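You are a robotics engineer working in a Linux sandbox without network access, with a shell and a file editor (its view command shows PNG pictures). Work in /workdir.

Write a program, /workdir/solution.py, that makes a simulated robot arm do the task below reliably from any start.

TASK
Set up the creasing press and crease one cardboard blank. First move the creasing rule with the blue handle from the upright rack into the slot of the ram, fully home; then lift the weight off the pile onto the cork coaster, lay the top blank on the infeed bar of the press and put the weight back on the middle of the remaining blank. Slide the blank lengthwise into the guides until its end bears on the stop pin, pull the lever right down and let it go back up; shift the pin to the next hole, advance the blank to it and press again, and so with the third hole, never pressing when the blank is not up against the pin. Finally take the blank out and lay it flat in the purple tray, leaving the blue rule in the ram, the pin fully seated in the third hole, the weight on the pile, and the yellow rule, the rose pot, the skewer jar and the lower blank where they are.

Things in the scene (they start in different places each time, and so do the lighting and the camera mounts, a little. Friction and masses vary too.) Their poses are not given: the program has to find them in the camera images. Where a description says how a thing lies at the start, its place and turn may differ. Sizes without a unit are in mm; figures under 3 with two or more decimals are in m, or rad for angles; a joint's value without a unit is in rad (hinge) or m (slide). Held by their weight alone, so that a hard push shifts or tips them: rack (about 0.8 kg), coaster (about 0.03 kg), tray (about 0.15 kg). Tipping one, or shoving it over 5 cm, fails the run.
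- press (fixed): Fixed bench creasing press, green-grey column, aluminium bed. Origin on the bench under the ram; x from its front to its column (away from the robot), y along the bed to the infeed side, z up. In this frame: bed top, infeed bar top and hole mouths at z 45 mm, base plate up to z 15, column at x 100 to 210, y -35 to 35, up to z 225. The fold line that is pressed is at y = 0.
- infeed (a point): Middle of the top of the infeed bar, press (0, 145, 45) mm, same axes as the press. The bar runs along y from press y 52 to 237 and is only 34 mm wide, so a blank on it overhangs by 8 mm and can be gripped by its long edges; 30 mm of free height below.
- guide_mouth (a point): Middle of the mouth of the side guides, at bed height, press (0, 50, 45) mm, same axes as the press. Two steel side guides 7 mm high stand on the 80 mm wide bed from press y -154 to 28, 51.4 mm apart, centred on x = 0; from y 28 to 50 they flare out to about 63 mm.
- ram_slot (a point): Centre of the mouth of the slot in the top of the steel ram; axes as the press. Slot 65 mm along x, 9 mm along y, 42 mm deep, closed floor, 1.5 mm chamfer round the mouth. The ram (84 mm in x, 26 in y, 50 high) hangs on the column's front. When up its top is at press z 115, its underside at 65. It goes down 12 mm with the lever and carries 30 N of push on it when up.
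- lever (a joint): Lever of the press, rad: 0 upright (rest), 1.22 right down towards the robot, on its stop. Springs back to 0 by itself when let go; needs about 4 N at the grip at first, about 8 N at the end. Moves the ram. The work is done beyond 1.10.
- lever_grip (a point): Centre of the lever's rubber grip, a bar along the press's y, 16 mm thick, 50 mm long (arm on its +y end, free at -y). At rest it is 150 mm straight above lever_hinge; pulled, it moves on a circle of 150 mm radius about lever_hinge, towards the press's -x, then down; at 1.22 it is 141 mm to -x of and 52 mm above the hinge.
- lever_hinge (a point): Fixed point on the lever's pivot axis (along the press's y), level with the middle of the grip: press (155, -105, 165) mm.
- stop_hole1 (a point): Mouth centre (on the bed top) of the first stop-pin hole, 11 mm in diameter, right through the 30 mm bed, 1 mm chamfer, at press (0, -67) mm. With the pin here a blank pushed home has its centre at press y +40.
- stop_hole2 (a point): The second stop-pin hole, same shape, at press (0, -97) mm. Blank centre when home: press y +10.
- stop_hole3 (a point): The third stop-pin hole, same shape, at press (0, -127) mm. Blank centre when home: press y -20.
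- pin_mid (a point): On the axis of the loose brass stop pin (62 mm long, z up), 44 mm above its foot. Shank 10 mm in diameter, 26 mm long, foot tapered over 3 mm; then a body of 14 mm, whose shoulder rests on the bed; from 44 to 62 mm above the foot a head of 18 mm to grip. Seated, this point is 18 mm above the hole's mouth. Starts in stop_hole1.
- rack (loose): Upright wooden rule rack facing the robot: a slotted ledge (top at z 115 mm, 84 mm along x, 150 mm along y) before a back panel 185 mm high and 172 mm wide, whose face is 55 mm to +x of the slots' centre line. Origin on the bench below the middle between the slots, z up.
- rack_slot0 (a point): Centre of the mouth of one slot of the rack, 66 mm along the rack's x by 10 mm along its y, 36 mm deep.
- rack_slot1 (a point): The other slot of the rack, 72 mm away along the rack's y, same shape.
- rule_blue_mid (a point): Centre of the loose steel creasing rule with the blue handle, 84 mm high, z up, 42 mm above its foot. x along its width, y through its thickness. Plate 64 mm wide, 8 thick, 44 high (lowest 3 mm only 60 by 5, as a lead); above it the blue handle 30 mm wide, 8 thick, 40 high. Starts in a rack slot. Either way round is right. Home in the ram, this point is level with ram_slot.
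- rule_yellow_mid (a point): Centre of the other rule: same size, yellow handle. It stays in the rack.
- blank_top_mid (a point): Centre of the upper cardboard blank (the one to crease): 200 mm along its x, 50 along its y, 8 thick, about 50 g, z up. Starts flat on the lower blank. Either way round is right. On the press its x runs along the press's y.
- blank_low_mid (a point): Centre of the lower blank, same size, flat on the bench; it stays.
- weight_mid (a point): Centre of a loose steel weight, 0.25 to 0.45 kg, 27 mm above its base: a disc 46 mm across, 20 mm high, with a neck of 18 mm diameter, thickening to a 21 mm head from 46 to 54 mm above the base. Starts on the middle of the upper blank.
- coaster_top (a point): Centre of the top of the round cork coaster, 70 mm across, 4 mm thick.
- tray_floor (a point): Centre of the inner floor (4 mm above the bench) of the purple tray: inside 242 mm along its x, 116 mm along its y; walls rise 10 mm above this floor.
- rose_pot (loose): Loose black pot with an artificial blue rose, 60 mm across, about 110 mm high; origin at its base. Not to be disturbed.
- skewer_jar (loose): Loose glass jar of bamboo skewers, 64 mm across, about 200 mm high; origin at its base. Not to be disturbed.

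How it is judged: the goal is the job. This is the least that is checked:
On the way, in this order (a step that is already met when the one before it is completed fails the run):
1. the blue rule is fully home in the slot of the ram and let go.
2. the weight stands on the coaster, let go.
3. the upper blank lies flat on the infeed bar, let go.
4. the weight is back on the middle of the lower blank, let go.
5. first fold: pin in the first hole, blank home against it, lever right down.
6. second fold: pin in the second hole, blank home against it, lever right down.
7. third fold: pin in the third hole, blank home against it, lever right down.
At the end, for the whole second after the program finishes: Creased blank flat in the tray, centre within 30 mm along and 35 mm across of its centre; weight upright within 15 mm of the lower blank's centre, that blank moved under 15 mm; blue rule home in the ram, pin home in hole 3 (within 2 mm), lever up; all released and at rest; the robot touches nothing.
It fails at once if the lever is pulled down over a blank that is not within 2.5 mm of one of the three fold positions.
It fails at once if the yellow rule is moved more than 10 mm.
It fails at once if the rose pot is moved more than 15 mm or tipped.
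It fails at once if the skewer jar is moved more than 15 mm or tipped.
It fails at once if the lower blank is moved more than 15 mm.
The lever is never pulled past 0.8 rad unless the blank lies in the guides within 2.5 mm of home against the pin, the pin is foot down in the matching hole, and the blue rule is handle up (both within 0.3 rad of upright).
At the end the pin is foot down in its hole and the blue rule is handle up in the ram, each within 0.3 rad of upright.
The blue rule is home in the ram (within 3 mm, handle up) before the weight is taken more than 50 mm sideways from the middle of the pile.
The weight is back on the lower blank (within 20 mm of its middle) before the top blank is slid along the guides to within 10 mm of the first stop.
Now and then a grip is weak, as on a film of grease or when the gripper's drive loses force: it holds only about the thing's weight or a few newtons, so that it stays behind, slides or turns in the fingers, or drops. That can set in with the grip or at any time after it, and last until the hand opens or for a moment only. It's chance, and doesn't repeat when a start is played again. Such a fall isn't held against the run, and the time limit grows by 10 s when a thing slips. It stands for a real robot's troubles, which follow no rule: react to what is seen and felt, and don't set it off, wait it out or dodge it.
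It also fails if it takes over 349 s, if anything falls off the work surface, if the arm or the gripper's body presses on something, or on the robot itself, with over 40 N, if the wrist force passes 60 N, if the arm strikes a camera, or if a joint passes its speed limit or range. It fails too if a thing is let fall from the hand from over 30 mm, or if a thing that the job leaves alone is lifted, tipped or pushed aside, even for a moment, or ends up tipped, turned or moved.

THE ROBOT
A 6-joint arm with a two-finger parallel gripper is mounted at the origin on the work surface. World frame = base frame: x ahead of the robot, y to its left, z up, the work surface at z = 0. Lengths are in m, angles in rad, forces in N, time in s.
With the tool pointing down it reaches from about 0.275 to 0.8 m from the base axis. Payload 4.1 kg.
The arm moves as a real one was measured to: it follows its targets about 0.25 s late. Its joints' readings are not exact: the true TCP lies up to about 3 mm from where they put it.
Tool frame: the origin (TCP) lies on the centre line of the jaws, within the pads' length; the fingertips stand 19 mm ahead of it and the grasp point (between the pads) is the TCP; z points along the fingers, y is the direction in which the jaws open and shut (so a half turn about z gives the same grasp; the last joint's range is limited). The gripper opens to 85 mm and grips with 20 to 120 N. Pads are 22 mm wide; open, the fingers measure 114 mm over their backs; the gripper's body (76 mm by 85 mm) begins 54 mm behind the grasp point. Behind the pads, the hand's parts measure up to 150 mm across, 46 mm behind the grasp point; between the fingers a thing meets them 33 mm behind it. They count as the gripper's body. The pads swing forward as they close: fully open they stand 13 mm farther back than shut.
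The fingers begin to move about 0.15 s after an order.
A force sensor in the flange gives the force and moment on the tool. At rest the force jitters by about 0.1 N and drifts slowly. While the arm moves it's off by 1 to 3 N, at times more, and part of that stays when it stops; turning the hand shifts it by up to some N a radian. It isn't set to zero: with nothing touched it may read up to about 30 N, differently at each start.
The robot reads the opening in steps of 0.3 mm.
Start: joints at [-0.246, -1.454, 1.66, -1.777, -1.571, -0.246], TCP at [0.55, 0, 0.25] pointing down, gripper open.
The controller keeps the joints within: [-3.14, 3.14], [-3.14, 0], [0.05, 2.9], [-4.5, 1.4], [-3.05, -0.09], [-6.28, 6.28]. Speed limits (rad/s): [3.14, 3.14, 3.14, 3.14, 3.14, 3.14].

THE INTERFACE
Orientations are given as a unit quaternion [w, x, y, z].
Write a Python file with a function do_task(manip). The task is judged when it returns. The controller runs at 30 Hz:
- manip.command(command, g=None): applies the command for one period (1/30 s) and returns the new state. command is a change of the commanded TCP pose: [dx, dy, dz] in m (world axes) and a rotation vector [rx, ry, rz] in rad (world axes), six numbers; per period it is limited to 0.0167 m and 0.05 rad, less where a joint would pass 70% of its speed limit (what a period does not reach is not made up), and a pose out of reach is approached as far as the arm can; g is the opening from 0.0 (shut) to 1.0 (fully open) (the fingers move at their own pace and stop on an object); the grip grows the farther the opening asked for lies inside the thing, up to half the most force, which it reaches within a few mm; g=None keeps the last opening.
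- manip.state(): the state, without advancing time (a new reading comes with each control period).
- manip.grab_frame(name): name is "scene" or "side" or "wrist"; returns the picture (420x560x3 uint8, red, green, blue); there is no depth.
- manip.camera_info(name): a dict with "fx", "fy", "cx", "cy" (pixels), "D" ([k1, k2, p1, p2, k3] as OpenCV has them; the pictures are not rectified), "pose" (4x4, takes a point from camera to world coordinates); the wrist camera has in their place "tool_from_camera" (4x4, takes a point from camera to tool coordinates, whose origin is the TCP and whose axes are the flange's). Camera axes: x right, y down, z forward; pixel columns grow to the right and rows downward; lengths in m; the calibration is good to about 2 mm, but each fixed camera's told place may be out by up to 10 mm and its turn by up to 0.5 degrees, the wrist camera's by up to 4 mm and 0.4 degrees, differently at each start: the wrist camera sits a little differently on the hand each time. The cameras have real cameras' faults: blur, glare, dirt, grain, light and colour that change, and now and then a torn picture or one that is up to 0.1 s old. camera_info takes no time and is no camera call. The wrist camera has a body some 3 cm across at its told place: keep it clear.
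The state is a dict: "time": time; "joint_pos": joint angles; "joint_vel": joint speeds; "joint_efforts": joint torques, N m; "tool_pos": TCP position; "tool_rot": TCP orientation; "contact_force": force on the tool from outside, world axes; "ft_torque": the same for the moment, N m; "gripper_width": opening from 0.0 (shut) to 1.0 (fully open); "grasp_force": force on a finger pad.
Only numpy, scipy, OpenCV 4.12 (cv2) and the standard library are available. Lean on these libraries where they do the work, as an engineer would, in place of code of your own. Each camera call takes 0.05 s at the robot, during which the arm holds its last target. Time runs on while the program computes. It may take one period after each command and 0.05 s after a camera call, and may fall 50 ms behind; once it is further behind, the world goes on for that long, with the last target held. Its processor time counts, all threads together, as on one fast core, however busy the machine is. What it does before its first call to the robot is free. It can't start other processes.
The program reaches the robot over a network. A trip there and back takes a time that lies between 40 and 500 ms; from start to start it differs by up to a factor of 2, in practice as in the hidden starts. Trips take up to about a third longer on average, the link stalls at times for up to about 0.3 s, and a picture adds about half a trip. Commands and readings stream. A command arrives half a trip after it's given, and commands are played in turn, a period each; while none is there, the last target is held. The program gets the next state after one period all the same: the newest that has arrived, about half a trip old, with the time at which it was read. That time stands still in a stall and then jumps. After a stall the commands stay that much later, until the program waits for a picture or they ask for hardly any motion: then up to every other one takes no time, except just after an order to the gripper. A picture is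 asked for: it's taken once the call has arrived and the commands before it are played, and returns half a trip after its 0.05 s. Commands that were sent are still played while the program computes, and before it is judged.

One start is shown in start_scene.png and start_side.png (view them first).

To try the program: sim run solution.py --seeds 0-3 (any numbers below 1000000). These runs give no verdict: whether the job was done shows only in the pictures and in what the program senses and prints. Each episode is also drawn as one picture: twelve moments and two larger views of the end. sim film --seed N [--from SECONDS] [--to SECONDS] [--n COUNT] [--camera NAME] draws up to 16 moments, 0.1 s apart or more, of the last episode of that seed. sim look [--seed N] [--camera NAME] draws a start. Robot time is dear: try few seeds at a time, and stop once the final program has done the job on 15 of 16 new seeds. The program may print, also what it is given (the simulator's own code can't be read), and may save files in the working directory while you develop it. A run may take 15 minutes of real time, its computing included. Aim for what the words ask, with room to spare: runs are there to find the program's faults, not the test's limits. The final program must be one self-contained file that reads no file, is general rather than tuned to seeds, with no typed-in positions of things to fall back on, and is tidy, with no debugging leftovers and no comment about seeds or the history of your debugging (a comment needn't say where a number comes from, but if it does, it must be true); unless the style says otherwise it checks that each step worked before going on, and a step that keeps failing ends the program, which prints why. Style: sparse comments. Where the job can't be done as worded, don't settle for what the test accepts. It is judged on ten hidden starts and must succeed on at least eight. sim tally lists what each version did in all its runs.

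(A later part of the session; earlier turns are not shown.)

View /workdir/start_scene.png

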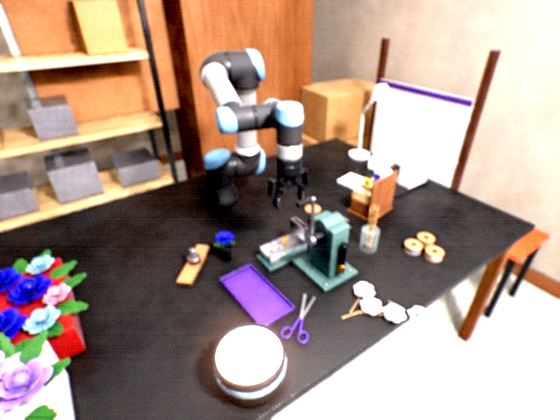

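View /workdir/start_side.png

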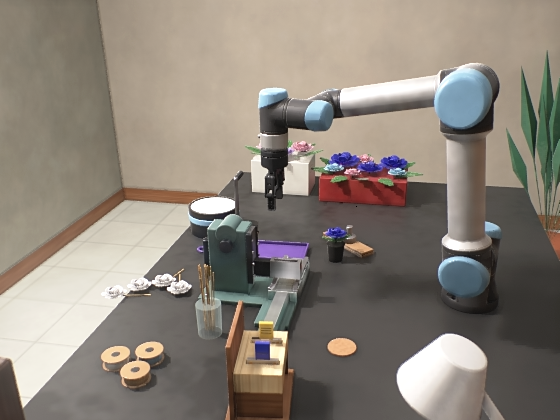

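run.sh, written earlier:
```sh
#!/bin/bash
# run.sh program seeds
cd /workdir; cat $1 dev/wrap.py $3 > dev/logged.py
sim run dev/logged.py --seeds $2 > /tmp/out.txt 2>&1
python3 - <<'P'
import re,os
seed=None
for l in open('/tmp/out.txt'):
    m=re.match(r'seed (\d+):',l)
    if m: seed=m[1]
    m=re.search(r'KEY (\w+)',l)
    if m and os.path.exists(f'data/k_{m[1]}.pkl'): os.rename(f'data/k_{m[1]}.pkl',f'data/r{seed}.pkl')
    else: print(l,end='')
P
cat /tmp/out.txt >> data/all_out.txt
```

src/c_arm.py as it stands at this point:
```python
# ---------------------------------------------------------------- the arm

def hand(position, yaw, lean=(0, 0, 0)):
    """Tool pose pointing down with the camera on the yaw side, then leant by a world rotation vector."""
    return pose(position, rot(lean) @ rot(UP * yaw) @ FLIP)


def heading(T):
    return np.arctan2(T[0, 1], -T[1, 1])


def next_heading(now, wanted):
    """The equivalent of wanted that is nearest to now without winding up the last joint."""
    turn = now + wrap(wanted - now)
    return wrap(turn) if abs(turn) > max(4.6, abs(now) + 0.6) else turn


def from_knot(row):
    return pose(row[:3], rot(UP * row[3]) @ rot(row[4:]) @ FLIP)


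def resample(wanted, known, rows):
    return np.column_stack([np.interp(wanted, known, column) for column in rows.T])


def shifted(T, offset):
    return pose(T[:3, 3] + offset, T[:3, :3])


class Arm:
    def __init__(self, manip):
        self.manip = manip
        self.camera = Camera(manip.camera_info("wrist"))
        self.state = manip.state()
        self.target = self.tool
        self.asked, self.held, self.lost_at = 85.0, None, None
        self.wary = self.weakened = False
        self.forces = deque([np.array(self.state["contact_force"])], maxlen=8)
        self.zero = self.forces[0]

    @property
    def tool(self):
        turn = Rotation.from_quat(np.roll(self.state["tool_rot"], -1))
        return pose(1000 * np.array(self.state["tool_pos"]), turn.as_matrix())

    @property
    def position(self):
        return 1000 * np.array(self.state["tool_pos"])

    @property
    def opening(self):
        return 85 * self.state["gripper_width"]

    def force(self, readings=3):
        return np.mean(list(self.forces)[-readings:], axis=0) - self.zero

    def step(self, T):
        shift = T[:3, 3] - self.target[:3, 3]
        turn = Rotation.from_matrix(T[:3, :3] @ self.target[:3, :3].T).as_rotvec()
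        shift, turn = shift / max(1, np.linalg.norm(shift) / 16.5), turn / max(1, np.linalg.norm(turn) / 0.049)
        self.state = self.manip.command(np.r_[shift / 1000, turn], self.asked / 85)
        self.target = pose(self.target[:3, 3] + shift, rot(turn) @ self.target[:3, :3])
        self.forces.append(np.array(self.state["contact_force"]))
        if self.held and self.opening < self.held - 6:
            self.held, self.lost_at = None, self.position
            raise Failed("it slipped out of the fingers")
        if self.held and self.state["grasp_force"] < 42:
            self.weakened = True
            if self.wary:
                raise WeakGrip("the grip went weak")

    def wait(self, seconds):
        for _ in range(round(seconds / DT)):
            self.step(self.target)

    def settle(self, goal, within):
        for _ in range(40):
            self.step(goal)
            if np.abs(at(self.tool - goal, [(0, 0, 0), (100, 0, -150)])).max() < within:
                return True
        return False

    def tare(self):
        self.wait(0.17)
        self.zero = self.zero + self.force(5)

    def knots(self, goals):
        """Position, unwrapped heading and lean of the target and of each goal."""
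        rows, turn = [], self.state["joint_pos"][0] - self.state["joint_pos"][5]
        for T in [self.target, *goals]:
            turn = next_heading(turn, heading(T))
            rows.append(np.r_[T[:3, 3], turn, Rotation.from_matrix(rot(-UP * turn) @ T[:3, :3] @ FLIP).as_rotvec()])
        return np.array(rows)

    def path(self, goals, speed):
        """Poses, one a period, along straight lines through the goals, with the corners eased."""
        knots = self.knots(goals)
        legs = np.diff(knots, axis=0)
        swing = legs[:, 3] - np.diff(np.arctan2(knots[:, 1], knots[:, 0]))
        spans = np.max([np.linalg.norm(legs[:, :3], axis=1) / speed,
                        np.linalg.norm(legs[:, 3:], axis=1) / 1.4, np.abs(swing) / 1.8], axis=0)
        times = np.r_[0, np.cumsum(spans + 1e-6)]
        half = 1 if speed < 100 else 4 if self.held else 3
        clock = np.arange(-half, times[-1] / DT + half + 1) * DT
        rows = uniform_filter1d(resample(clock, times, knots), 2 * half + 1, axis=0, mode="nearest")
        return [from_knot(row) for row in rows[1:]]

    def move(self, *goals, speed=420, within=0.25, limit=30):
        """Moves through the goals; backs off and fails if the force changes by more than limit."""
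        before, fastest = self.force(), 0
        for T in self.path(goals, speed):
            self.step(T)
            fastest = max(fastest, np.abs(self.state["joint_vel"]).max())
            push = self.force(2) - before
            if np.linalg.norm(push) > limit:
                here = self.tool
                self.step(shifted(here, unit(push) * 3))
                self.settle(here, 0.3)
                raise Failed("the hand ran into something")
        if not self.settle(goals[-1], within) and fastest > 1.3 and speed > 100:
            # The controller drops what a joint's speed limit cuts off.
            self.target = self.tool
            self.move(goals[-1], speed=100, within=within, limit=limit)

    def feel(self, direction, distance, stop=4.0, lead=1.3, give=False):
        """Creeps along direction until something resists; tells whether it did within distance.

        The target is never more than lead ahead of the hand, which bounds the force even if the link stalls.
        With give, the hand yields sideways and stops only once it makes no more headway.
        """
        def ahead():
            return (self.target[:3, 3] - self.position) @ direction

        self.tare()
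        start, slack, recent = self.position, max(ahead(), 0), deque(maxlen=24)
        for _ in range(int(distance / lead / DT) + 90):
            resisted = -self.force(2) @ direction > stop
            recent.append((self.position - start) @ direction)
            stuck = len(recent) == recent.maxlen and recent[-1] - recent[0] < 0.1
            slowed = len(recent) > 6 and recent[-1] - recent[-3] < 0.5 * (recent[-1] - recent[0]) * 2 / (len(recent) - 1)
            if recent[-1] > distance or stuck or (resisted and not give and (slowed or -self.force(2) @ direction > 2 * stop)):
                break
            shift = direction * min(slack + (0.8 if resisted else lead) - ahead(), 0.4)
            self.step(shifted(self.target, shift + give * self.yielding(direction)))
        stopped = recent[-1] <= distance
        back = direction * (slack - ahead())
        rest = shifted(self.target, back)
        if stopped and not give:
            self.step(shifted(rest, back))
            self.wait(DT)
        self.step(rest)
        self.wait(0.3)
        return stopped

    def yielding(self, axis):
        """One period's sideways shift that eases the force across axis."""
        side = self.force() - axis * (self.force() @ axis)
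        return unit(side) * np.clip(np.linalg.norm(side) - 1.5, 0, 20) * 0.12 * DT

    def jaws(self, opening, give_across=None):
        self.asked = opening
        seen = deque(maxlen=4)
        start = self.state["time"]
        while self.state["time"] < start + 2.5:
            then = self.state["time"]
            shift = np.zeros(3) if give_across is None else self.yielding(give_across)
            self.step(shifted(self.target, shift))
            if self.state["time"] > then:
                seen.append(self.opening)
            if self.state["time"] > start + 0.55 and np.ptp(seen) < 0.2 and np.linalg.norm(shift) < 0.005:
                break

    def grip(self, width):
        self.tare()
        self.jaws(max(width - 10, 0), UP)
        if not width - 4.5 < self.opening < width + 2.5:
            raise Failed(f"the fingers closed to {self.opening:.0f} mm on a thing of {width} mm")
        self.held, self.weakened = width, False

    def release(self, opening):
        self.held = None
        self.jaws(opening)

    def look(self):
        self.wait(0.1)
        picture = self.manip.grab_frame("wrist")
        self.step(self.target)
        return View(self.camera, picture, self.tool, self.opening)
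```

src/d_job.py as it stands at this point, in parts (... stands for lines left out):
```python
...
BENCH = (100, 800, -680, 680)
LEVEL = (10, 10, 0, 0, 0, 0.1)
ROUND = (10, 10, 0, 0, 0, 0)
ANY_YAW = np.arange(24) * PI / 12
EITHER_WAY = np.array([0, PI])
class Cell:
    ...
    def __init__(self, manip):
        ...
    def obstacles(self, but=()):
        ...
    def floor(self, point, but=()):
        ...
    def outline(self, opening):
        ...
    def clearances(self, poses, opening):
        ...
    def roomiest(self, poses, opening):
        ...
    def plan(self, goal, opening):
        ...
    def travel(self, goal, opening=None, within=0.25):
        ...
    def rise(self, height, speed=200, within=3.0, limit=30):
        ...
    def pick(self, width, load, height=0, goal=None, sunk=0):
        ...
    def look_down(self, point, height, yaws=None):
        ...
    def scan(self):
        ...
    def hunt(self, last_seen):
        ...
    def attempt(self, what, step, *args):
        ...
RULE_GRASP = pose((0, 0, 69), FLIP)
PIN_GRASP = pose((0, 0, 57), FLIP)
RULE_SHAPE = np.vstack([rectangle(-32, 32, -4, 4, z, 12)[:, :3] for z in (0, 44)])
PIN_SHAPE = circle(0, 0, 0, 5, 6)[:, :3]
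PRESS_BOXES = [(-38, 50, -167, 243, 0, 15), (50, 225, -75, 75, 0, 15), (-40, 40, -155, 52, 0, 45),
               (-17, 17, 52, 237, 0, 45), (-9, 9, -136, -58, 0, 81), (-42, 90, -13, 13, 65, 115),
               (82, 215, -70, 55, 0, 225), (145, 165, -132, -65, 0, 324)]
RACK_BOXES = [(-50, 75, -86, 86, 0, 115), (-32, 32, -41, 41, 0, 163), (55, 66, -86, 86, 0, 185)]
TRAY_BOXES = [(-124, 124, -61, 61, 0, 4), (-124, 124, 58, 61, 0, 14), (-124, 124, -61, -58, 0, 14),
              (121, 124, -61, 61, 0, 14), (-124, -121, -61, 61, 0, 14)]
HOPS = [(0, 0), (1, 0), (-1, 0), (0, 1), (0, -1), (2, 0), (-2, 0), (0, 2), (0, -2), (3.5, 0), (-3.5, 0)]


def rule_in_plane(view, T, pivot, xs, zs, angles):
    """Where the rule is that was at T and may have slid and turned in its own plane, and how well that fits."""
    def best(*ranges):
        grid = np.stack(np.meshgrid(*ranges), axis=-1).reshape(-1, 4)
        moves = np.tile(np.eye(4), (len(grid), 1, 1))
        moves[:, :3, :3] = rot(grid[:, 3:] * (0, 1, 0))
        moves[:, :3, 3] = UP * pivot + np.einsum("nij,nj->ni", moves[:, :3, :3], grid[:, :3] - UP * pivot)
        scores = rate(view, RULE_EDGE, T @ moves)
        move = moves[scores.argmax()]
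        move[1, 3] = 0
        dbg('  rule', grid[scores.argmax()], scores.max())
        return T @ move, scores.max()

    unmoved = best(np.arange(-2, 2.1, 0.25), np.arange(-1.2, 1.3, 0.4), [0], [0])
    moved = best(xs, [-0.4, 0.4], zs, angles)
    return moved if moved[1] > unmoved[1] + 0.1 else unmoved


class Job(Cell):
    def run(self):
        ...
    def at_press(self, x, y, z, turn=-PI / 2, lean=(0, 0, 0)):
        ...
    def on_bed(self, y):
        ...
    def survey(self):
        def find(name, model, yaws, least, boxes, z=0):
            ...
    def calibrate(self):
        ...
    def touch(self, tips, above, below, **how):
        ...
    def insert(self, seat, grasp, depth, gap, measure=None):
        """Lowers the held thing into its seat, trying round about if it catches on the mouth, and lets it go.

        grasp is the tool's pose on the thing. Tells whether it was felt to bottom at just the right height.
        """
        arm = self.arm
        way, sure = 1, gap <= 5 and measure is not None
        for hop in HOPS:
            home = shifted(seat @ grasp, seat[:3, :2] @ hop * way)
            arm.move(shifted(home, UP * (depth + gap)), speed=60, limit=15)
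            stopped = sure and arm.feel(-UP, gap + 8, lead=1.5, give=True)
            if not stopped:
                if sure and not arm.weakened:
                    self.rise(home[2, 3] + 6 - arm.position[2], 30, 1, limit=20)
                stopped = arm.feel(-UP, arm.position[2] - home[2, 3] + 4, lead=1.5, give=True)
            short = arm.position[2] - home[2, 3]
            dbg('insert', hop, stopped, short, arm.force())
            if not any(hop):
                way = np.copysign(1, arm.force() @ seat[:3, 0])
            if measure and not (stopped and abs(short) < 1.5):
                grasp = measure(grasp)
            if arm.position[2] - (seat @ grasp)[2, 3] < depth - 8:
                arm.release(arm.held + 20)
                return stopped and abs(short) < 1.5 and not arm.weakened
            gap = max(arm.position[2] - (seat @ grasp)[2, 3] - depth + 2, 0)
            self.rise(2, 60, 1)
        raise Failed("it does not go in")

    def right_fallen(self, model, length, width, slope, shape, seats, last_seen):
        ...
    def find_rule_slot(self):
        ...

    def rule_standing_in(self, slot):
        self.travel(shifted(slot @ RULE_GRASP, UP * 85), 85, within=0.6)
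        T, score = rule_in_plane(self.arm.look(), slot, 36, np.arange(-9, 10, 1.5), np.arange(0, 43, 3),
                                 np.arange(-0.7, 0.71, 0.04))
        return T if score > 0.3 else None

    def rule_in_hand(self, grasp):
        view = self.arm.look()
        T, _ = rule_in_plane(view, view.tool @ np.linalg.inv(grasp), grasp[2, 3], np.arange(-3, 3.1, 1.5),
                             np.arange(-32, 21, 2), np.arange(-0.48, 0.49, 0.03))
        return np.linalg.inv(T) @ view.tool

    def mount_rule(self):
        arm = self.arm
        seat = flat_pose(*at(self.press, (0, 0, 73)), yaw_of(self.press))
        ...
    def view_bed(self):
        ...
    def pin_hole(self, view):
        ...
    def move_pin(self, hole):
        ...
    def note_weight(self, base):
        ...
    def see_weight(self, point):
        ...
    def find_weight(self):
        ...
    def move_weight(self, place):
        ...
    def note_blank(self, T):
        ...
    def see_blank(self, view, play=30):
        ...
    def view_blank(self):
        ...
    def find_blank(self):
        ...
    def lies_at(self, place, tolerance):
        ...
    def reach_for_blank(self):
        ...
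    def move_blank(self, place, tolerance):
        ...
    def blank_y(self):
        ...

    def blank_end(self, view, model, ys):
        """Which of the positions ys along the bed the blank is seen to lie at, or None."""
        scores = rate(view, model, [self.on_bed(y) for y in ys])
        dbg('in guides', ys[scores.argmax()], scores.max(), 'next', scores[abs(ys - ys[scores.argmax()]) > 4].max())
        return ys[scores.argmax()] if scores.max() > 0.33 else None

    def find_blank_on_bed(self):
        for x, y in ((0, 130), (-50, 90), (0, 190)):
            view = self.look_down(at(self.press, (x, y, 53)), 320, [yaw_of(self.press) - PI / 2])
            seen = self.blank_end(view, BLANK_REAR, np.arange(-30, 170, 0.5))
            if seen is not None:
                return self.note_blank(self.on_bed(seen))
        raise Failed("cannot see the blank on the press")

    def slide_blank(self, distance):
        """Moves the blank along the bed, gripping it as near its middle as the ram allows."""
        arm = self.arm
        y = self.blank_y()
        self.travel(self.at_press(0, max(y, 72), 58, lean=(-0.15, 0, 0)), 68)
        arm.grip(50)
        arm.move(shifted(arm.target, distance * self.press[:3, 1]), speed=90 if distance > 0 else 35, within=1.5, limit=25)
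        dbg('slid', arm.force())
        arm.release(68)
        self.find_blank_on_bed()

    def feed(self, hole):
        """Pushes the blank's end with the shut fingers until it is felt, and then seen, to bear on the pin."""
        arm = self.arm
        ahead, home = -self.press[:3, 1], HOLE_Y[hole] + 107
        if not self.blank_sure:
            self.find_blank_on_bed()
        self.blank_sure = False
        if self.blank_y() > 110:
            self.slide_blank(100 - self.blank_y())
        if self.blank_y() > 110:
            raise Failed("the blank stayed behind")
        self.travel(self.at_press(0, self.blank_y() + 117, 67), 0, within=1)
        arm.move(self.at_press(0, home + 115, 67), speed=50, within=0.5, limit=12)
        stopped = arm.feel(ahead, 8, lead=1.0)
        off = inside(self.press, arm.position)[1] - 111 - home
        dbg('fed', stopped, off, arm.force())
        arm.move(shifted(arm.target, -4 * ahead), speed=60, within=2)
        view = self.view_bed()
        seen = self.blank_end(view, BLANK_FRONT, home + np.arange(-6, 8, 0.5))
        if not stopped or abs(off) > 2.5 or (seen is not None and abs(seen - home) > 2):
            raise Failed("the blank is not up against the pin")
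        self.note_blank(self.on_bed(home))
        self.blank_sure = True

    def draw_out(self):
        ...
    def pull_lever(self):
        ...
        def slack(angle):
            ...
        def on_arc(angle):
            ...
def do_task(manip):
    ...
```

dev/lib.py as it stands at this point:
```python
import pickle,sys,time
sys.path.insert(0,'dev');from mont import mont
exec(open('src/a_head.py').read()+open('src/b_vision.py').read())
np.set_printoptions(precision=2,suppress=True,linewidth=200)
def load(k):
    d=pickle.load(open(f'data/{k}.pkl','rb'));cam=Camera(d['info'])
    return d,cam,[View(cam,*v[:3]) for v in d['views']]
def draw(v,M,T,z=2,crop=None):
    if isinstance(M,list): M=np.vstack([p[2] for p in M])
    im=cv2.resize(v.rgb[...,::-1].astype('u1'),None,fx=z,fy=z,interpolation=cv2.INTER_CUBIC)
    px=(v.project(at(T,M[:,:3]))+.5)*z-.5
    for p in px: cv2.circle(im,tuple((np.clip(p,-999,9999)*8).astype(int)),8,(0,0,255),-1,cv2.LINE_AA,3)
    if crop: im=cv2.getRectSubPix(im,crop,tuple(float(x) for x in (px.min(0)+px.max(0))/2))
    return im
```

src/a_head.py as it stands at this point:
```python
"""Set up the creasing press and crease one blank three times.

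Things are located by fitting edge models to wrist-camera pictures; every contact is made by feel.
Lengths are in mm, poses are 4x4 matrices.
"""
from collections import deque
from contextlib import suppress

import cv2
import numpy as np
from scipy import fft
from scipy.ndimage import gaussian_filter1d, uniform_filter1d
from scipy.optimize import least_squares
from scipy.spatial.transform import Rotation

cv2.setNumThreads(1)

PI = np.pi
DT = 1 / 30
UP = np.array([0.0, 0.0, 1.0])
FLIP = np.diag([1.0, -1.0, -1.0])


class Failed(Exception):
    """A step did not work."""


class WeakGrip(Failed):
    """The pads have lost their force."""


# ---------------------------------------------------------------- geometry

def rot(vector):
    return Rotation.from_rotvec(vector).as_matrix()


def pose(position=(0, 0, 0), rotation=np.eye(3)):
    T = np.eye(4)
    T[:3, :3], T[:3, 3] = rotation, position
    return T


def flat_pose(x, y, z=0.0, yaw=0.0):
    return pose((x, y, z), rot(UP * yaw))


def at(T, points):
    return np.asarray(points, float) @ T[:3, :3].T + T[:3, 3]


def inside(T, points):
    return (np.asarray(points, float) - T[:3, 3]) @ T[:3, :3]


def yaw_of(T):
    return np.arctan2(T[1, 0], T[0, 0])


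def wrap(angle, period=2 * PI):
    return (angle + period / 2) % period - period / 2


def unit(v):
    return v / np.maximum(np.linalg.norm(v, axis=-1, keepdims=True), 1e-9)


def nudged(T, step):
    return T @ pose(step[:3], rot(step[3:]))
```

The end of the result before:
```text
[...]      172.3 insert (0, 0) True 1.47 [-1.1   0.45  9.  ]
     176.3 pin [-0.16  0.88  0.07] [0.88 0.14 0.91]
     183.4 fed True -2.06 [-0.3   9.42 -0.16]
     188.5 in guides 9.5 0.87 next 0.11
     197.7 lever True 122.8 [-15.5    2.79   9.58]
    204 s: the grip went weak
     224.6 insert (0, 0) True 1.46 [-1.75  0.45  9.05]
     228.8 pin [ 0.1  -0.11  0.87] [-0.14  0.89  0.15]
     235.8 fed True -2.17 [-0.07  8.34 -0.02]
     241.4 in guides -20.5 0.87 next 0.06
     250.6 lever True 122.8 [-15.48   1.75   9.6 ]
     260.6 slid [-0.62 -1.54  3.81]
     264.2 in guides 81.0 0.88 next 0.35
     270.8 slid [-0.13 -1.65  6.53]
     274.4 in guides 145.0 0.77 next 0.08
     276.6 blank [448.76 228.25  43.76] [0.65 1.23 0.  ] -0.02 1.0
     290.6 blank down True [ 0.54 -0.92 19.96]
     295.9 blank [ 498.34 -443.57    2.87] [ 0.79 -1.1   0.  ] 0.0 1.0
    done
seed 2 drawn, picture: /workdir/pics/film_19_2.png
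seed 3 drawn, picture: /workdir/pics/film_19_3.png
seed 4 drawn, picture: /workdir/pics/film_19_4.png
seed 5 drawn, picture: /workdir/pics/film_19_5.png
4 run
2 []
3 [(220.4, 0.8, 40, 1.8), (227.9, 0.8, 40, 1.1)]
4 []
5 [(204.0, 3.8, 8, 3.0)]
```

```bash
cd /workdir; cat > dev/jv.py <<'E'
import pickle,sys,numpy as np
np.set_printoptions(precision=2,suppress=True,linewidth=200)
for k in sys.argv[1:]:
    S=np.array(pickle.load(open(f'data/r{k}.pkl','rb'))['st']);S=S[np.r_[True,np.diff(S[:,0])>.01]]
    v=np.diff(S[:,-6:],axis=0)/np.diff(S[:,0])[:,None];m=abs(v).max(1)
    e=np.flatnonzero(np.diff(np.r_[0,m>1.55,0])).reshape(-1,2)
    for i,j in e: i+=m[i:j].argmax();print(k,round(S[i,0],1),S[i,4:7],v[i])
E
python3 dev/jv.py 2 3 4 5; python3 - <<'E'
import pickle,numpy as np
np.set_printoptions(precision=2,suppress=True,linewidth=200)
S=np.array(pickle.load(open('/workdir/data/r2.pkl','rb'))['st']);z=S[np.searchsorted(S[:,0],39.5)]
for r in S[(S[:,0]>39.5)&(S[:,0]<52)][::7]: print(round(r[0],1),r[4:7],r[1:4]-r[4:7],(r-z)[7:10],1000*(r-z)[16:19])
E
```

```text
2 28.1 [376.57 363.26 231.64] [ 0.73  0.15 -0.18 -0.01 -0.47  2.  ]
3 28.8 [379.87 252.38 233.09] [ 0.74 -0.21  0.18 -0.28 -0.35  1.93]
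3 66.8 [380.   128.04 169.67] [-0.27 -0.31  0.28 -0.13  0.37 -1.6 ]
3 68.8 [369.84  26.94 168.56] [-1.09  0.15 -0.29  0.62  0.14 -1.88]
3 71.5 [ 374.81 -472.36  135.75] [ 0.15 -0.06  1.17 -1.67 -0.1   0.17]
3 93.8 [401.8   98.71 137.71] [ 0.26  0.11  0.05 -0.33 -0.3   1.64]
4 28.6 [441.82 347.69 222.99] [ 0.69  0.22 -0.27 -0.23 -0.37  1.99]
4 67.8 [326.51  83.06 171.2 ] [-1.72 -0.36  0.01  0.61  0.52 -2.15]
4 117.5 [440.19 -62.83 177.14] [ 0.81  0.11 -0.1   0.02 -0.39  2.01]
5 10.8 [483.59 348.33 425.71] [-0.27 -0.59  1.55 -0.98  0.03 -0.23]
5 28.7 [447.5  382.86 221.12] [ 0.68  0.38 -0.47 -0.31 -0.25  1.97]
5 69.6 [351.18 152.78 182.63] [-0.89  0.17 -0.28  0.53 -0.14 -1.63]
5 99.4 [337.85 252.86 121.89] [ 0.45  0.57 -0.15 -0.33 -0.47  1.67]
5 120.9 [428.37 -21.79 179.79] [ 0.84  0.14 -0.12  0.02 -0.44  2.04]
39.5 [505.67  58.38 186.13] [ 0.07 -0.01 -1.35] [0. 0. 0.] [0. 0. 0.]
39.8 [505.67  58.38 185.  ] [ 0.07 -0.01 -1.34] [-0.31  0.25  0.13] [-12.68  -1.35  -5.65]
40.0 [505.67  58.38 183.86] [ 0.07 -0.01 -1.34] [-0.23  0.43  0.16] [-14.54  -2.74  -8.69]
40.2 [505.67  58.38 182.73] [ 0.07 -0.01 -1.33] [ 0.34 -0.42  0.45] [-9.91  4.72 -3.42]
40.5 [505.67  58.38 181.59] [ 0.07 -0.01 -1.13] [ 0.28  0.62 -0.02] [-14.25   0.88   3.59]
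40.7 [505.67  58.38 180.56] [ 0.07 -0.01 -1.35] [-0.3   0.78  0.04] [-14.99  -7.59 -16.61]
40.9 [505.75  58.37 179.61] [-0.    0.01 -1.42] [-0.37  0.99  2.84] [-8.71 71.17 -7.17]
41.2 [506.07  58.33 179.23] [-0.33  0.05 -0.78] [-1.21  0.61 10.35] [ 17.35 138.79  -0.3 ]
41.4 [506.17  58.33 179.26] [-0.43  0.05 -0.8 ] [-1.23  0.54 11.  ] [ 24.06 121.77  -9.71]
41.6 [506.17  58.33 179.25] [-0.43  0.05 -0.8 ] [-1.27  0.45 11.23] [ 26.63 136.33  -2.32]
41.9 [506.17  58.33 179.24] [-0.43  0.05 -0.8 ] [-1.64  0.46 11.36] [ 26.49 147.52  -7.22]
42.1 [506.14  58.33 179.35] [-0.41  0.04 -0.1 ] [-0.23  0.4   8.44] [   1.58 -162.12    4.8 ]
42.5 [506.    58.33 179.57] [-0.26  0.05 -0.33] [0.61 0.39 5.4 ] [ -41.83 -271.96    5.07]
43.0 [505.81  58.36 179.8 ] [-0.07  0.01  1.44] [-0.02 -0.04  1.76] [-26.   -43.04  -3.71]
43.2 [505.67  58.38 180.79] [ 0.82 -0.05  1.89] [-0.17  0.25  0.08] [-10.58 -10.27 -10.77]
43.4 [506.09  58.36 181.86] [ 0.4  -0.03  0.81] [0.65 0.61 0.1 ] [-21.41  -2.04  -0.08]
43.7 [506.36  58.34 182.43] [ 0.13 -0.01  0.24] [0.46 0.48 0.29] [-17.59   2.78  -2.7 ]
43.9 [506.41  58.33 182.54] [ 0.08 -0.01 -0.26] [0.52 0.73 0.52] [-21.1    0.24   1.17]
44.1 [506.43  58.33 182.14] [ 0.06 -0.   -1.33] [0.48 0.21 0.1 ] [-12.03  10.68   0.78]
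44.4 [506.42  58.33 180.96] [ 0.07 -0.01 -1.34] [0.16 0.61 0.12] [-15.44  -3.77  -7.95]
44.6 [506.45  58.33 179.87] [ 0.04 -0.   -1.39] [-0.42  0.72  2.45] [-6.01 55.42 -7.63]
44.8 [506.82  58.28 179.45] [-0.33  0.05 -0.77] [-1.98  0.88 10.62] [-33.33 200.97  -3.16]
45.1 [506.86  58.27 179.42] [-0.4   0.06 -0.79] [-1.93  0.89 10.8 ] [-37.01 196.36 -26.62]
45.3 [506.88  58.26 179.41] [-0.44  0.07 -0.79] [-1.96  0.87 11.38] [-40.9  196.67  -6.12]
45.5 [506.86  58.26 179.41] [-0.45  0.07 -0.8 ] [-2.05  0.68 11.29] [-43.77 172.54 -10.3 ]
45.8 [506.83  58.27 179.49] [-0.42  0.07 -0.09] [-0.24  0.64  8.26] [ -69.49 -186.62  -14.08]
46.0 [506.7   58.28 179.67] [-0.29  0.05 -0.26] [0.57 0.66 5.08] [ -53.41 -329.6     3.53]
46.6 [506.53  58.31 179.81] [-0.12  0.02  1.59] [0.06 0.23 1.96] [ -17.26 -102.58   -4.33]
46.9 [506.35  58.34 180.85] [-1.02  0.06  1.38] [ 0.18  0.36 -0.06] [-14.65   7.99   4.55]
47.1 [505.6   58.36 181.77] [-0.86  0.08  0.91] [-0.17  0.47 -0.58] [-6.12  1.5  -5.47]
47.3 [504.86  58.43 182.42] [-0.11  0.01  0.25] [0.14 0.1  0.1 ] [-15.6    1.55  -0.35]
47.6 [504.7   58.45 182.54] [ 0.04 -0.01  0.14] [0.18 0.04 0.23] [-10.79  -1.01   2.17]
47.8 [504.69  58.45 182.32] [ 0.05 -0.01 -1.37] [0.09 0.16 0.13] [-10.74  -2.48  -6.46]
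48.0 [504.67  58.45 181.12] [ 0.07 -0.01 -1.34] [0.49 0.37 0.06] [-4.72 -5.67  9.38]
48.3 [504.67  58.45 179.98] [ 0.07 -0.01 -1.34] [ 0.59  0.15 -0.09] [-13.66   4.21   5.72]
48.5 [504.67  58.44 178.85] [ 0.07 -0.   -1.34] [0.59 0.18 0.54] [-21.77   2.39   8.46]
48.7 [504.67  58.44 177.72] [ 0.07 -0.   -1.34] [0.04 0.31 0.22] [-12.17   1.74   3.32]
49.0 [504.67  58.45 176.58] [ 0.07 -0.01 -1.35] [0.11 0.99 0.31] [-24.96   1.33  -1.25]
49.2 [504.67  58.45 175.45] [ 0.07 -0.01 -1.34] [0.08 0.77 0.06] [-14.02   4.41   0.93]
49.4 [504.67  58.44 174.31] [ 0.08 -0.    0.17] [ 0.37  0.45 -0.26] [-11.21  -1.91   2.21]
49.7 [504.67  58.44 173.95] [ 0.08 -0.01  0.53] [ 0.22  0.82 -0.03] [-20.85  -1.89  -4.78]
49.9 [504.68  58.45 174.26] [ 0.06 -0.01 -3.78] [0.09 0.82 0.23] [-13.69   0.72  -3.83]
50.1 [504.7   58.45 171.35] [ 0.04 -0.01 -7.87] [0.2  0.75 0.14] [-12.52  -4.13 -16.14]
50.4 [504.69  58.44 165.18] [ 0.05 -0.   -8.7 ] [-0.04  0.6   0.85] [-23.65   7.51  -5.84]
50.6 [504.7   58.44 158.32] [ 0.05 -0.   -8.83] [ 0.61  0.41 -0.18] [2.48 0.12 2.11]
50.8 [504.68  58.44 151.41] [ 0.07 -0.   -4.36] [-0.05  0.58 -0.3 ] [-20.97   2.48 -12.13]
51.1 [504.65  58.44 147.79] [ 0.09  0.   -0.73] [-0.16  0.65  0.42] [-51.93  -2.64 -14.75]
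51.3 [504.67  58.43 147.08] [ 0.08  0.01 -1.23] [-0.08  0.84  0.05] [-46.65  -7.16  -8.99]
51.5 [504.67  58.44 146.16] [ 0.07  0.   -1.49] [0.64 0.64 0.23] [-52.1    9.98   1.27]
51.8 [504.67  58.43 144.9 ] [ 0.07  0.   -1.51] [-0.23  0.13  0.26] [-51.93   2.36 -15.29]
```

```bash
cd /workdir; python3 - <<'E'
exec(open('dev/ed.py').read())
e=Ed('src/c_arm.py')
e.span('        swing = legs','        times = np.r_','''        slew = np.diff(np.arctan2(knots[:, 1], knots[:, 0]))
        spans = np.max([np.linalg.norm(legs[:, :3], axis=1) / speed, np.linalg.norm(legs[:, 3:], axis=1) / 1.4,
                        np.abs(slew) / 1.0, np.abs(legs[:, 3] - slew) / 1.4], axis=0)
''')
e.span('        if not self.settle(goals','    def feel','''        if not self.settle(goals[-1], within if fastest < 1.8 else 0.25) and speed > 100:
            # The controller drops what a joint's speed limit cuts off, so start again from where the hand is.
            self.target = self.tool
            self.move(goals[-1], speed=40, within=within, limit=10)

''')
e.r('''    def step(self, T):''','''    def moment(self, point):
        """Moment on the tool about point since the last tare, in N mm."""
        torque = 1000 * (np.array(self.state["ft_torque"]) - self.zero_torque)
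        return torque - np.cross(point - at(self.tool, -SENSOR_BEHIND * UP), self.force())

    def step(self, T):''')
e.r('self.zero = self.zero + self.force(5)','self.zero, self.zero_torque = self.zero + self.force(5), np.array(self.state["ft_torque"])')
e.r('self.zero = self.forces[0]','self.zero, self.zero_torque = self.forces[0], np.array(self.state["ft_torque"])')
e.r('def hand(','SENSOR_BEHIND = 225\n\n\ndef hand(').w()
e=Ed('src/d_job.py')
e.span('HOPS =','\n\n\ndef rule_in','HOPS = [(0, 1.2), (0, -1.2), (1.2, 0), (-1.2, 0), (0, 3), (0, -3), (3, 0), (-3, 0)]')
e.span('        way, sure = 1','            arm.move(shifted(home','''        sure, hops = gap <= 5 and measure is not None, cycle(HOPS)
        aim, hop, nudge = np.zeros(2), (0, 0), 0
        for tries in range(11):
            home = shifted(seat @ grasp, seat[:3, :2] @ (aim + hop))
''')
e.span('            if not any(hop)','            if measure and','''            # A corner that catches shows in the moment about the mouth.
            caught = -arm.moment(at(seat, depth * UP)) @ seat[:3, 1] / max(arm.force()[2], 3)
            if abs(caught) > 14 and (tries < 4 or tries % 2):
                nudge = -np.sign(caught) * (0.4 if caught * nudge > 0 else 0.85)
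                aim[0] += nudge
            else:
                hop = next(hops)
            dbg('caught', caught)
''')
e.r("dbg('insert', hop,","dbg('insert', aim, hop,")
e.r('''    def find_blank_on_bed(self):
''','''    def find_blank_on_bed(self):
        self.arm.lost_at = None
''')
e.span('        arm.move(shifted(arm.target, distance *',"        dbg('slid'",'''        along, speed = np.sign(distance) * self.press[:3, 1], 70 if distance > 0 else 22
        for _ in range(round(abs(distance) / speed / DT)):
            arm.step(shifted(arm.target, along * speed * DT + arm.yielding(along)))
            if -arm.force() @ along > 12:
                arm.step(arm.tool)
                raise Failed("the blank jams in the guides")
        arm.settle(arm.target, 1.5)
''')
e.r('100 - self.blank_y())','104 - self.blank_y())')
e.w()
Ed('src/a_head.py').r('import suppress\n','import suppress\nfrom itertools import cycle\n').w()
E
cat > dev/inj.py <<'E'

# INJ: list of [width, nth grip of that width, delay, duration, opening]; STOP: step name after which to end
_cnt = {}; _act = []
_grip = Arm.grip
def _g(self, width):
    _grip(self, width); _cnt[width] = _cnt.get(width, 0) + 1
    for w, n, delay, dur, op in INJ:
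        if w == width and n == _cnt[width]: _act.append((self.state['time'] + delay, self.state['time'] + delay + dur, op)); dbg('INJECT', _act[-1])
Arm.grip = _g
_ai = Arm.__init__
class _MM(_M):
    def command(s, c, g=None):
        t = s.m.state()['time']
        for a, b, op in _act:
            if a <= t < b: g = op / 85
        return s.m.command(c, g)
def _i(self, m): _ai(self, _MM(m))
Arm.__init__ = _i
_att = Cell.attempt
def _a(self, what, *a):
    if any(k in what for k in SKIP): return
    _att(self, what, *a)
    if STOP in what: self.rise(60); raise Failed('test over')
Cell.attempt = _a
E
cat src/*.py > /tmp/p.py
inj(){ (echo "INJ=$2;STOP='$3';SKIP=$4"; cat dev/inj.py) > /tmp/inj$1.py; dev/run.sh /tmp/p.py $1 /tmp/inj$1.py | grep -v -e ' tray \[' -e ' press \[' -e ' jar \['; }
declare -f inj > dev/fn.sh
inj 6 '[[8,1,1.9,.6,25]]' rule '[]'
inj 7 '[[21,1,2.6,.6,36],[50,1,2.9,.6,64]]' infeed '["rule"]'
```

```text
seed 6: stopped at 59.74 s: the arm or the gripper's body pressed on something with over 40 N (gripper body/arm wrist3 on press_c39) (59.74 s, 4.59 s of it while the program computed)
  peaks (forces smoothed over 0.04 s; joint_speed as a share of its limit): {'wrist_N': 41.65, 'joint_speed': 0.53}
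  printed:
      24.5 z error -2.32
      24.5 rack [535.  387.5] -0.27 0.72
      24.5 rose [ 375.  -112.5] 0.0 0.86
      24.5 pile [ 422.5 -487.5] 0.72 0.93
      24.5 coaster [355. 315.] 0.0 0.93
      30.1 rack [535.26 390.47  -1.53] 1.0 [-25.63  51.11]
      33.0 INJECT (34.9083, 35.5083, 25)
    36 s, put the blue rule in the ram: it slipped out of the fingers
      39.0   rule [1.5 1.2 0.  0. ] 0.11
      39.0   rule [-4.5  -0.4   6.    0.66] 0.41
    44 s, put the blue rule in the ram: the fingers closed to 0 mm on a thing of 8 mm
      47.9   rule [2.  1.2 0.  0. ] 0.14
      47.9   rule [-3.   -0.4   3.    0.62] 0.47
    53 s, put the blue rule in the ram: the fingers closed to 0 mm on a thing of 8 mm
      56.5   rule [ 2.  -1.2  0.   0. ] 0.11
      56.5   rule [-1.5  -0.4   0.    0.62] 0.45
seed 6 drawn, picture: /workdir/pics/film_20_6.png
1 run
seed 7: ran (129.72 s, 4.83 s of it while the program computed)
  peaks (forces smoothed over 0.04 s; joint_speed as a share of its limit): {'wrist_N': 16.45, 'joint_speed': 0.5}
  printed:
      24.4 z error -0.64
      24.4 rack [525. 400.] 0.0 0.86
      24.4 rose [ 442.5 -135. ] 0.0 0.87
      24.4 pile [ 597.5 -242.5] 0.2 0.93
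      24.4 coaster [390. 265.] 0.0 0.94
      29.9 weight [ 596.9  -244.1    14.57] [-0.6 -1.6  0. ] 0.74
      32.3 INJECT (34.941700000000004, 35.541700000000006, 36)
    36 s, put the weight on the coaster: it slipped out of the fingers
      40.5 weight [373.96 261.4    2.57] [-13.2   2.4 -41. ] 0.24
      54.6 weight [440.9    3.    -1.43] [-2.6 -1.   0. ] 0.78
      71.6 weight down True [-0.01  0.02 44.97]
      73.8 weight [390.   265.7    2.57] [0.  0.7 0. ] 0.73
      76.4 blank [ 595.17 -243.08    6.57] [-2.4  -0.11  0.  ] -0.0 1.0
      80.5 top -0.09
      83.2 INJECT (86.11670000000001, 86.7167, 64)
    87 s, lay the blank on the infeed bar: it slipped out of the fingers
      89.7 stray blank [460.74  57.61   2.57] 1.2 0.93
      92.9   fit [458.47  56.35   0.3 ] [ 0.01 -0.    1.  ] 1.0
      97.4 top -1.42
    104 s, lay the blank on the infeed bar: the fingers closed to 45 mm on a thing of 50 mm
     107.8 blank [457.56  56.84   0.3 ] [ 0.12  1.02 -0.01] 0.0 1.0
     112.8 top -1.43
     125.1 blank down True [-0.01  0.1  22.75]
     127.5 blank [562.26 129.38  43.63] [-0.3   0.95  0.  ] 0.0 0.98
    gave up: test over
seed 7 drawn, picture: /workdir/pics/film_21_7.png
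1 run
```

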